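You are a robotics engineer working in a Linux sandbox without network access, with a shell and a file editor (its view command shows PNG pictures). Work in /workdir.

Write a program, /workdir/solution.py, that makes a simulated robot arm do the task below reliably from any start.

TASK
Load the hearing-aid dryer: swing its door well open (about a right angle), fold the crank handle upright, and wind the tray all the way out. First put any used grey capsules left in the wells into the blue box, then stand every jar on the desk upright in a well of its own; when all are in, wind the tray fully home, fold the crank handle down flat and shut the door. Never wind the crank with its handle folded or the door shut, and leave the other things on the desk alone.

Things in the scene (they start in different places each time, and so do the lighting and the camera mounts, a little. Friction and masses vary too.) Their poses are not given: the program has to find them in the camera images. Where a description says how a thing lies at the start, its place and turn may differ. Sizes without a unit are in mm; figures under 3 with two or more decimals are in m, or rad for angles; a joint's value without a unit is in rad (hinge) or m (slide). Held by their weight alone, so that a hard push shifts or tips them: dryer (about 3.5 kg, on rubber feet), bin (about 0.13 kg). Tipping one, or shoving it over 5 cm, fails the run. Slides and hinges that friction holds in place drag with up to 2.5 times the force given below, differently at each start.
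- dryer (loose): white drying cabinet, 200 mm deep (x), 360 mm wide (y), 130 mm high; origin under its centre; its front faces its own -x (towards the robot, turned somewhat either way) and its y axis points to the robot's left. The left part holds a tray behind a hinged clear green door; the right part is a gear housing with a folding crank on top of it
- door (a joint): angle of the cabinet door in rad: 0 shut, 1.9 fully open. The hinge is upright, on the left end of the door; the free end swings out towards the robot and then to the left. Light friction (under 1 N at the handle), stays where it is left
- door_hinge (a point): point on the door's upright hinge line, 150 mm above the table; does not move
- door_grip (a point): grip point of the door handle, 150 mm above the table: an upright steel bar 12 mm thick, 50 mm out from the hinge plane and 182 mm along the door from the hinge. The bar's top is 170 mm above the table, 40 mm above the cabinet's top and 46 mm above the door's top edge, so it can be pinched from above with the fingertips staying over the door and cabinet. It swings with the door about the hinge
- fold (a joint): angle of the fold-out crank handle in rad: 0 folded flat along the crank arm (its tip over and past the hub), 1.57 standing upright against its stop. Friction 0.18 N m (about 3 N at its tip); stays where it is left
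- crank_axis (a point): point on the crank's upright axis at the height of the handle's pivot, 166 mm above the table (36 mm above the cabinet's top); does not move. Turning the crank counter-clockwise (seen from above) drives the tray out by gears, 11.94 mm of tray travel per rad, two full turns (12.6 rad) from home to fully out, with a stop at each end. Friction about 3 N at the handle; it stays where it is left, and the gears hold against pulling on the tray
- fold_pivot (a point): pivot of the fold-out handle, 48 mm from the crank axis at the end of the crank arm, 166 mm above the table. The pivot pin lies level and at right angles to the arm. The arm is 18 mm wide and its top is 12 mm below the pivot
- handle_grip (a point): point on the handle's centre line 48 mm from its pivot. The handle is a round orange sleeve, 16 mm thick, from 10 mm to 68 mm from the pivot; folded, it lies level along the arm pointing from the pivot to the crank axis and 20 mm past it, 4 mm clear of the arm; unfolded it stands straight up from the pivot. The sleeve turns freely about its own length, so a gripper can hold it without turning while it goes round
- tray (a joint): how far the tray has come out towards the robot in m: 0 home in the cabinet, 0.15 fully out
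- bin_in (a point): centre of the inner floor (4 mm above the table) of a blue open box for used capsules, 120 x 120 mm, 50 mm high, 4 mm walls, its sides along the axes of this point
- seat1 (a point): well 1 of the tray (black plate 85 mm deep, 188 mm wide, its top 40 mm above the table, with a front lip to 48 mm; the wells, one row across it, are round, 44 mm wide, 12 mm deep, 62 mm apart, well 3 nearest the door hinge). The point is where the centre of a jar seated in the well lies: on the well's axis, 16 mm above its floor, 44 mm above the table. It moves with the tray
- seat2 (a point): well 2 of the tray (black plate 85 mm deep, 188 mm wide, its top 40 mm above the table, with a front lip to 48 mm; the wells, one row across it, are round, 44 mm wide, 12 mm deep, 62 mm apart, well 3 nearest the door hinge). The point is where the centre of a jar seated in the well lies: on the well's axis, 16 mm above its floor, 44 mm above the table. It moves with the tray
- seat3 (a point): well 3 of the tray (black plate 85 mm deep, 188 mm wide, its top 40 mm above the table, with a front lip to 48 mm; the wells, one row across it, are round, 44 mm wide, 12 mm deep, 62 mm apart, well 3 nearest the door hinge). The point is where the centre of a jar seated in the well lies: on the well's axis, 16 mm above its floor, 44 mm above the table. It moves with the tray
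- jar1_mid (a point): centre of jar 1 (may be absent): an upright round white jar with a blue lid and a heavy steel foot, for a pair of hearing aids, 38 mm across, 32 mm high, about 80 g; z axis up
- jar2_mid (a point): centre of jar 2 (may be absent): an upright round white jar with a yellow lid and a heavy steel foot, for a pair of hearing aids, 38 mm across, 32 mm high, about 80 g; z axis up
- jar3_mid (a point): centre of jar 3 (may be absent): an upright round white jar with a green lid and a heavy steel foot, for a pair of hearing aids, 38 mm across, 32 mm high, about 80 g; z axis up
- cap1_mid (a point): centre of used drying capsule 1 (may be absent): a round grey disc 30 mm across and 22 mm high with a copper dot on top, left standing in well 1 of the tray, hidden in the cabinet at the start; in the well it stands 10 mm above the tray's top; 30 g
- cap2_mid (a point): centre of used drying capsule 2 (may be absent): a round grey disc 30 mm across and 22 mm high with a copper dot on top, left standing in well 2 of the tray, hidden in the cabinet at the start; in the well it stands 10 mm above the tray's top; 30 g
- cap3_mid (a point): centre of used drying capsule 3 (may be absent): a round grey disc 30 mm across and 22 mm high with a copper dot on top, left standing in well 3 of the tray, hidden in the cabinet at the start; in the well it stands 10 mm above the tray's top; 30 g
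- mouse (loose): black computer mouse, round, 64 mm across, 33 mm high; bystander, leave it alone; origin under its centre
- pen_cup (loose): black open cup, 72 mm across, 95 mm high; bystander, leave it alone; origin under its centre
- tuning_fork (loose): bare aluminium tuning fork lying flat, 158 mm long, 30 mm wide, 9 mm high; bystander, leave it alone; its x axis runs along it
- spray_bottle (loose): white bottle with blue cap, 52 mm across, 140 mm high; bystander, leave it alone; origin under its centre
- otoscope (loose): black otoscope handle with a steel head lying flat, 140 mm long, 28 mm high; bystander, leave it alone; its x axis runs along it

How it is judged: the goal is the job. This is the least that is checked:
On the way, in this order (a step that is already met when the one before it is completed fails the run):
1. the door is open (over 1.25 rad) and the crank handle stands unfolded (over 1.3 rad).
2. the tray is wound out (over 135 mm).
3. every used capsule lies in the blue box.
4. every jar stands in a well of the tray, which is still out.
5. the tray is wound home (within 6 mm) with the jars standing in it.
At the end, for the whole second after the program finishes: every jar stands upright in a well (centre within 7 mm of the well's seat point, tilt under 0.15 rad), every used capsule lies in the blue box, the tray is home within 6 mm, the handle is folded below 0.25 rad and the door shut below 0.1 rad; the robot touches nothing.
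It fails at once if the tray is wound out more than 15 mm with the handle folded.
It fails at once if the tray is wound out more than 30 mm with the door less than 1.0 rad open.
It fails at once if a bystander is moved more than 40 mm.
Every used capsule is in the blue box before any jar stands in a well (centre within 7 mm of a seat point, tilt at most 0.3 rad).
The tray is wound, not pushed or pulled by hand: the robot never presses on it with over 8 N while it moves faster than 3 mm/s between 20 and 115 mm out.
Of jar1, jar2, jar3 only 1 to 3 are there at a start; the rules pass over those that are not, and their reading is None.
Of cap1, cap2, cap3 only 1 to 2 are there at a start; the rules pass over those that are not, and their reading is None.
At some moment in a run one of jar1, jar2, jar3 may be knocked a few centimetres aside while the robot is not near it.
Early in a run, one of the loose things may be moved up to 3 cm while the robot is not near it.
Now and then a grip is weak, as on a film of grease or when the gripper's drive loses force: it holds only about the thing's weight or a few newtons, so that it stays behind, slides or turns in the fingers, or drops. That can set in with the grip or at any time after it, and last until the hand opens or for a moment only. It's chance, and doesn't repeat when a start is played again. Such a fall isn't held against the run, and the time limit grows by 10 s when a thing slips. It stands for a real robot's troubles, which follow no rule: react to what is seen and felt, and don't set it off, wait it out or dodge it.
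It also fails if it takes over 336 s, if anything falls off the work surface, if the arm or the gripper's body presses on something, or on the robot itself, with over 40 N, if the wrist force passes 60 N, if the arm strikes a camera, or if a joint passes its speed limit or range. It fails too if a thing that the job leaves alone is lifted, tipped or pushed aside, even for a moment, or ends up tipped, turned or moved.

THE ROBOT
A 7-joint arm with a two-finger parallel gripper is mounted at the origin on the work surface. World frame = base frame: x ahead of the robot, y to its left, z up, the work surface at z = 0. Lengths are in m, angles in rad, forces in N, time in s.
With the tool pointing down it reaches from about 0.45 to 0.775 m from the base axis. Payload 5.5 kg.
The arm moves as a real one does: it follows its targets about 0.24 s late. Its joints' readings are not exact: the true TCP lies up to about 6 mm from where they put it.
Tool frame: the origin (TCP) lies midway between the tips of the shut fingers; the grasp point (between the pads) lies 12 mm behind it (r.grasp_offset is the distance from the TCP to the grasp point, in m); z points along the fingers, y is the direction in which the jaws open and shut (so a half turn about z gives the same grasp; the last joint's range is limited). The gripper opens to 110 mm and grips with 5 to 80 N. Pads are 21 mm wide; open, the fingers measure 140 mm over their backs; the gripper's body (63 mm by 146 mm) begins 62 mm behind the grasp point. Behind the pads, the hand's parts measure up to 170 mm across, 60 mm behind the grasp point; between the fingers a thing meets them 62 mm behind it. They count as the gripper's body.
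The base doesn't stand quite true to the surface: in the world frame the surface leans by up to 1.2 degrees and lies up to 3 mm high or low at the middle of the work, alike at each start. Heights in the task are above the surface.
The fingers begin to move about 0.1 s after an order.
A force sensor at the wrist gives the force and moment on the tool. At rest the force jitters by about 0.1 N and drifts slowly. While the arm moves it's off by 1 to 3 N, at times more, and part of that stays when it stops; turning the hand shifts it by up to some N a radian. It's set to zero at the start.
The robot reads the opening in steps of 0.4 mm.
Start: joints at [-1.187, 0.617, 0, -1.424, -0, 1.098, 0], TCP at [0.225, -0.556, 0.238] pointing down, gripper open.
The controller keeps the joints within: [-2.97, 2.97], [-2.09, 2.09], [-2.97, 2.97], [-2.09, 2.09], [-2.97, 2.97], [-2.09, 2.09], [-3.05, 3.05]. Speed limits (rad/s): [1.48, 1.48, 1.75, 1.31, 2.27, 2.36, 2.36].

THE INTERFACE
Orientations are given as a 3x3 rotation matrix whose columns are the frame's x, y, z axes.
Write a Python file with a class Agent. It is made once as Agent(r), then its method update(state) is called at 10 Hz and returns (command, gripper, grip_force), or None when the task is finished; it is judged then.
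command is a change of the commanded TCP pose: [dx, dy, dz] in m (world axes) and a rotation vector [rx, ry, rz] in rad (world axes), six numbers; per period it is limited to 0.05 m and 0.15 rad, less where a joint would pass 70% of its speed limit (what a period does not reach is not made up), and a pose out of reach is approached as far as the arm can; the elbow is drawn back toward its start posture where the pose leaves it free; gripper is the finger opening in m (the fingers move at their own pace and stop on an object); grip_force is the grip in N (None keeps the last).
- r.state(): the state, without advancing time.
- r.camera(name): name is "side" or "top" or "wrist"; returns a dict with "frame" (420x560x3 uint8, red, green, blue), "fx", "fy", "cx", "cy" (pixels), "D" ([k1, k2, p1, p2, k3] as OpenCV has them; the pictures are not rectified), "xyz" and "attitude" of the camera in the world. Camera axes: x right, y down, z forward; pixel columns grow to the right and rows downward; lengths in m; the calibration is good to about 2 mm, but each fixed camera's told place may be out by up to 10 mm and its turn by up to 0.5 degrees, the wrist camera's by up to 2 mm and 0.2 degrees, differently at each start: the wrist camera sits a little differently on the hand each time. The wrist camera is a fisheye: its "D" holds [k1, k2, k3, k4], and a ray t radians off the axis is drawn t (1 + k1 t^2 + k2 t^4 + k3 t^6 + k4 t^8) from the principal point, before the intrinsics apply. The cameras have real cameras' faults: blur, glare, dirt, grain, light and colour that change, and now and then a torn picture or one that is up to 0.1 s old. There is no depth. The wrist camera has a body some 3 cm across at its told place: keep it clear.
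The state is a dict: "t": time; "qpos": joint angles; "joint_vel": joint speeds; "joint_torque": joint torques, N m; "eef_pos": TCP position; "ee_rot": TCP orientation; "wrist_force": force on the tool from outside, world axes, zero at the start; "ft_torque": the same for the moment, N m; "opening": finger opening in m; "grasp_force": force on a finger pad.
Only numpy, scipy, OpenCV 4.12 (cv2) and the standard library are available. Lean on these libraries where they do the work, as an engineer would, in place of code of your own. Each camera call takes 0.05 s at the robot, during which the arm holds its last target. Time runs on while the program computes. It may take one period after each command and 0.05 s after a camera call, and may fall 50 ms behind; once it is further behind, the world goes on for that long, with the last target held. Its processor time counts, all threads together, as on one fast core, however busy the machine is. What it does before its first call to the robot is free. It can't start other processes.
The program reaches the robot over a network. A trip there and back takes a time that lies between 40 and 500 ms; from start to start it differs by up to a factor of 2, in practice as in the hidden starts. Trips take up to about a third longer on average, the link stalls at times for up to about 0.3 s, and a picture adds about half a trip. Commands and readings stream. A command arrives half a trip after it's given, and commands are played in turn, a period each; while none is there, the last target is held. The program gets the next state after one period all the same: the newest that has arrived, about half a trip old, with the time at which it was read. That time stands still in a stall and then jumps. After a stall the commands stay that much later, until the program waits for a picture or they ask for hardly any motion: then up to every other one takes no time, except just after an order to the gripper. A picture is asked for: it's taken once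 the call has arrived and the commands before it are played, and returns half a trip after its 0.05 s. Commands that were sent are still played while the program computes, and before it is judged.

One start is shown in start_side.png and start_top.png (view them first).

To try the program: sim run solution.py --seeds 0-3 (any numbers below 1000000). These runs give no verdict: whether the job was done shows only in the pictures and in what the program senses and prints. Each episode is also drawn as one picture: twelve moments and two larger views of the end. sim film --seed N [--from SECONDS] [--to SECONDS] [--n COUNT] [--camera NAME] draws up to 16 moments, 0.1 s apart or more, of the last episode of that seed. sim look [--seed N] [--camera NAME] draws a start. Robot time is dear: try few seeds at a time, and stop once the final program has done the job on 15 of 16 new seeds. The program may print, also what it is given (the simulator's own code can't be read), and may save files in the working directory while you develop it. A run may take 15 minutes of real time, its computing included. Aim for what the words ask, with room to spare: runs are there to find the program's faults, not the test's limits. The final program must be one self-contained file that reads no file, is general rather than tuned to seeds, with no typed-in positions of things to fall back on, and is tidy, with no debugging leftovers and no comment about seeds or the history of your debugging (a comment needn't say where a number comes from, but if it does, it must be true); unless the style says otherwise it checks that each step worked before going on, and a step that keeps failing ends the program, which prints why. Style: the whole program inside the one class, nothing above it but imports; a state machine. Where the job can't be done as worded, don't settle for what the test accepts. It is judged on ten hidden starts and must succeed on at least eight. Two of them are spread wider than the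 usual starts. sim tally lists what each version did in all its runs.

```bash
cd /workdir; ls -la; sim --help; nproc; python3 -c "import sys;print(sys.version)"
```

View /workdir/start_side.png

View /workdir/start_top.png

```text
total 512
drwxr-xr-x  3 agent agent   4096 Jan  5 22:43 .
drwxr-xr-x 23 root  root    4096 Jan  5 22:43 ..
drwxr-xr-x  2 agent agent   4096 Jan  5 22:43 pics
-rw-r--r--  1 agent agent 256238 Jan  1  1970 start_side.png
-rw-r--r--  1 agent agent 251387 Jan  1  1970 start_top.png
usage: sim [-h] {run,look,film,tally} ...

positional arguments:
  {run,look,film,tally}

options:
  -h, --help            show this help message and exit
4
3.13.15 (main, Aug  5 2026, 12:25:43) [GCC 15.3.0]
```

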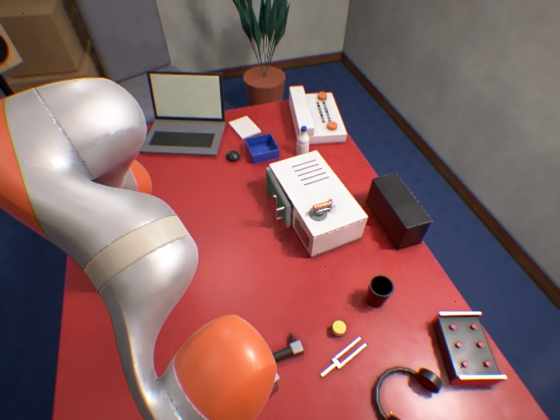

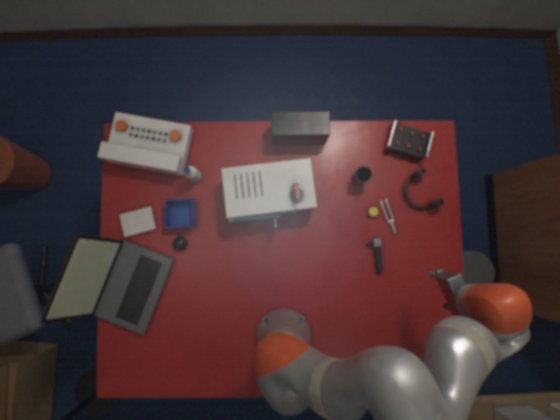

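```bash
cd /workdir; for c in run look film tally; do sim $c --help; done; ls pics; for s in 0 1 2 3 4 5; do sim look --seed $s; done; ls pics; sim tally
```

```text
usage: sim run [-h] [--seeds SEEDS] [--film] program

positional arguments:
  program

options:
  -h, --help     show this help message and exit
  --seeds SEEDS
  --film
usage: sim look [-h] [--seed SEED] [--camera CAMERA]

options:
  -h, --help       show this help message and exit
  --seed SEED
  --camera CAMERA
usage: sim film [-h] [--seed SEED] [--from START] [--to STOP] [--n N]
                [--camera CAMERA]

options:
  -h, --help       show this help message and exit
  --seed SEED
  --from START
  --to STOP
  --n N
  --camera CAMERA
usage: sim tally [-h] [program]

positional arguments:
  program

options:
  -h, --help  show this help message and exit
picture: /workdir/pics/look_1.png
picture: /workdir/pics/look_2.png
picture: /workdir/pics/look_3.png
picture: /workdir/pics/look_4.png
picture: /workdir/pics/look_5.png
picture: /workdir/pics/look_6.png
look_1.png
look_2.png
look_3.png
look_4.png
look_5.png
look_6.png
no runs yet
```

```bash
cd /workdir; ls pics; python3 -c "
import cv2
for i in range(1,7): print(cv2.imread(f'pics/look_{i}.png').shape)"; pip list 2>/dev/null
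```

View /workdir/pics/look_1.png

```text
look_1.png
look_2.png
look_3.png
look_4.png
look_5.png
look_6.png
(420, 560, 3)
(420, 560, 3)
(420, 560, 3)
(420, 560, 3)
(420, 560, 3)
(420, 560, 3)
```

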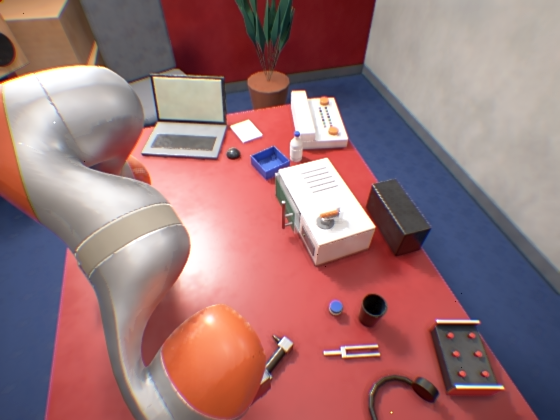

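```bash
cd /workdir; for s in $(seq 0 15); do sim look --seed $s --camera top; done >/dev/null; sim look --seed 0 --camera wrist; python3 -c "
import cv2,numpy as np
ims=[cv2.imread(f'pics/look_{i}.png')[90:340,90:480] for i in range(7,23)]
cv2.imwrite('m.png',np.vstack([np.hstack(ims[i*4:i*4+4]) for i in range(4)]))
ims=[cv2.imread(f'pics/look_{i}.png') for i in [2,3,4,5,6,23]]
cv2.imwrite('m2.png',np.vstack([np.hstack(ims[i*3:i*3+3]) for i in range(2)]))"
```

View /workdir/m.png

View /workdir/m2.png

```text
picture: /workdir/pics/look_23.png
```

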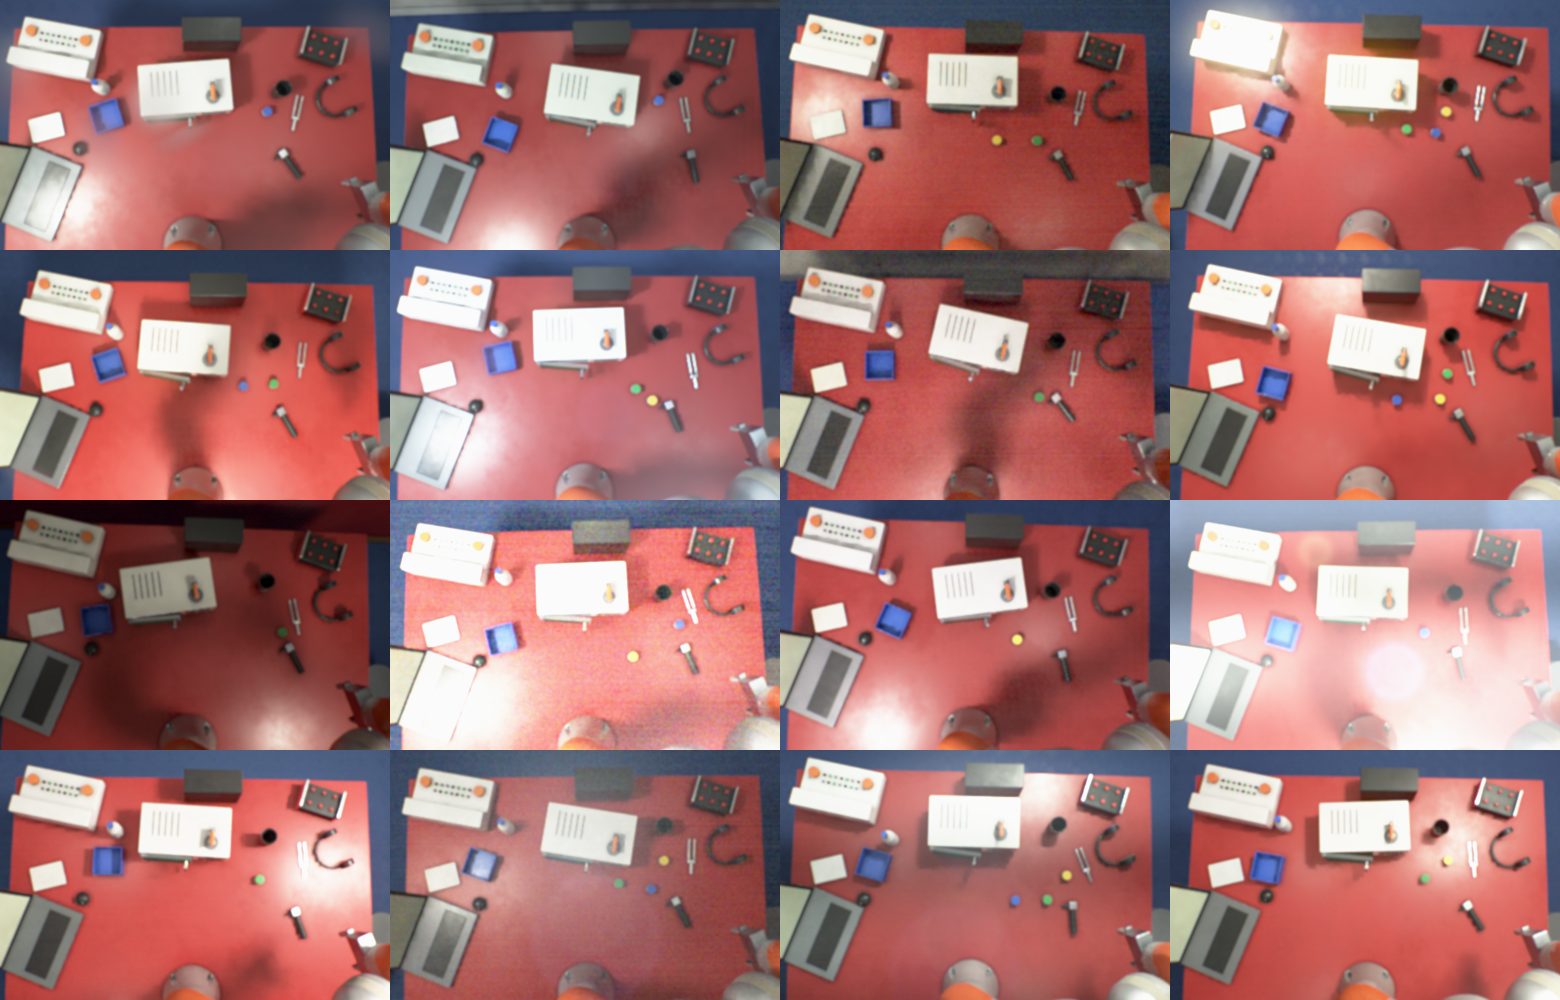

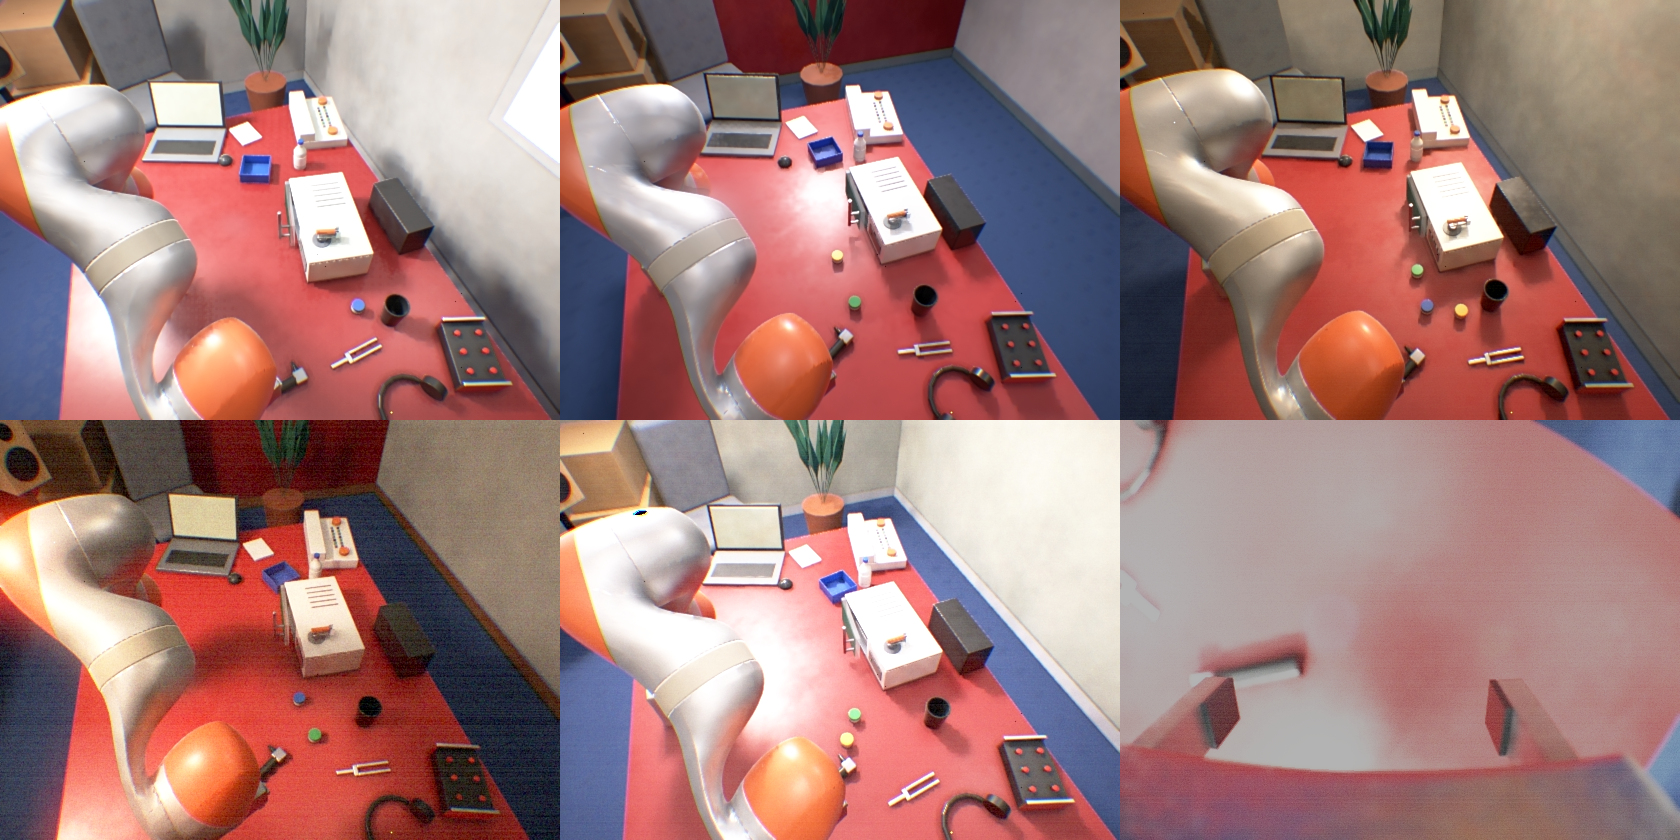

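```bash
cd /workdir; mkdir -p data; cat > probe0.py <<'E'
import numpy as np, pickle, time
class Agent:
    def __init__(s,r):
        s.r=r
    def update(s,st):
        np.set_printoptions(precision=4,suppress=True)
        print(st)
        for n in ['side','top','wrist']:
            c=s.r.camera(n); print(n,{k:v for k,v in c.items() if k!='frame'}, s.r.state()['t'])
        R=np.array(st['ee_rot']); print(R.T@(np.array(c['xyz'])-st['eef_pos']),R.T@np.array(c['attitude']))
        print([a for a in dir(s.r) if not a.startswith('_')], s.r.grasp_offset)
        return None
E
time sim run probe0.py --seeds 0
```

```text
seed 0: ran (1.77 s)
  peaks (forces smoothed over 0.04 s; joint_speed as a share of its limit): {'wrist_N': 0.03, 'joint_speed': 0.0}
  printed:
    {'t': 0.0, 'qpos': array([-1.187 ,  0.6173,  0.    , -1.4244,  0.    ,  1.0983,  0.    ]), 'joint_vel': array([-0.0036, -0.0018, -0.0028, -0.001 ,  0.0019,  0.0051,  0.0007]), 'joint_torque': array([ -0.3491, -60.1081,  -0.618 ,  24.7788,  -0.6398,  -0.0252,
             0.0047]), 'eef_pos': array([ 0.2247, -0.5564,  0.2375]), 'ee_rot': array([[-0.3744,  0.9273,  0.0006],
           [ 0.9273,  0.3744, -0.0015],
           [-0.0016,  0.    , -1.    ]]), 'wrist_force': array([0., 0., 0.]), 'ft_torque': array([-0.003 , -0.0019, -0.0045]), 'grasp_force': 0.0, 'opening': 0.110484}
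    side {'fx': 341.8625, 'fy': 341.38124999999997, 'cx': 283.56, 'cy': 212.11625, 'D': array([-0.0551,  0.0623, -0.0006,  0.0009, -0.0206]), 'xyz': array([ 0.2764, -0.7088,  0.9803]), 'attitude': array([[ 0.9575, -0.2174,  0.1894],
           [-0.2883, -0.7254,  0.6251],
           [ 0.0015, -0.6532, -0.7572]])} 0.1083
    top {'fx': 291.75, 'fy': 291.75, 'cx': 282.0, 'cy': 217.0, 'D': array([-0.0317,  0.    ,  0.    ,  0.    ,  0.    ]), 'xyz': array([ 0.4036, -0.0068,  1.2606]), 'attitude': array([[-0.0102, -0.9967,  0.0802],
           [-0.9999,  0.0107,  0.006 ],
           [-0.0069, -0.0801, -0.9968]])} 0.2583
    wrist {'fx': 366.8875, 'fy': 366.625, 'cx': 279.5, 'cy': 209.5, 'D': array([-0.012,  0.   ,  0.   ,  0.   ]), 'xyz': array([ 0.2336, -0.6272,  0.3748]), 'attitude': array([[-0.9273, -0.3601, -0.1026],
           [-0.3744,  0.8925,  0.2515],
           [ 0.001 ,  0.2716, -0.9624]])} 0.4333
    [-0.0692 -0.0183 -0.1372] [[ 0.      0.962   0.2731]
     [-1.      0.0003 -0.001 ]
     [-0.001  -0.2731  0.962 ]]
    ['Unreachable', 'camera', 'grasp_offset', 'state'] 0.0125
1 run

real	0m5.467s
user	0m0.041s
sys	0m0.012s
```

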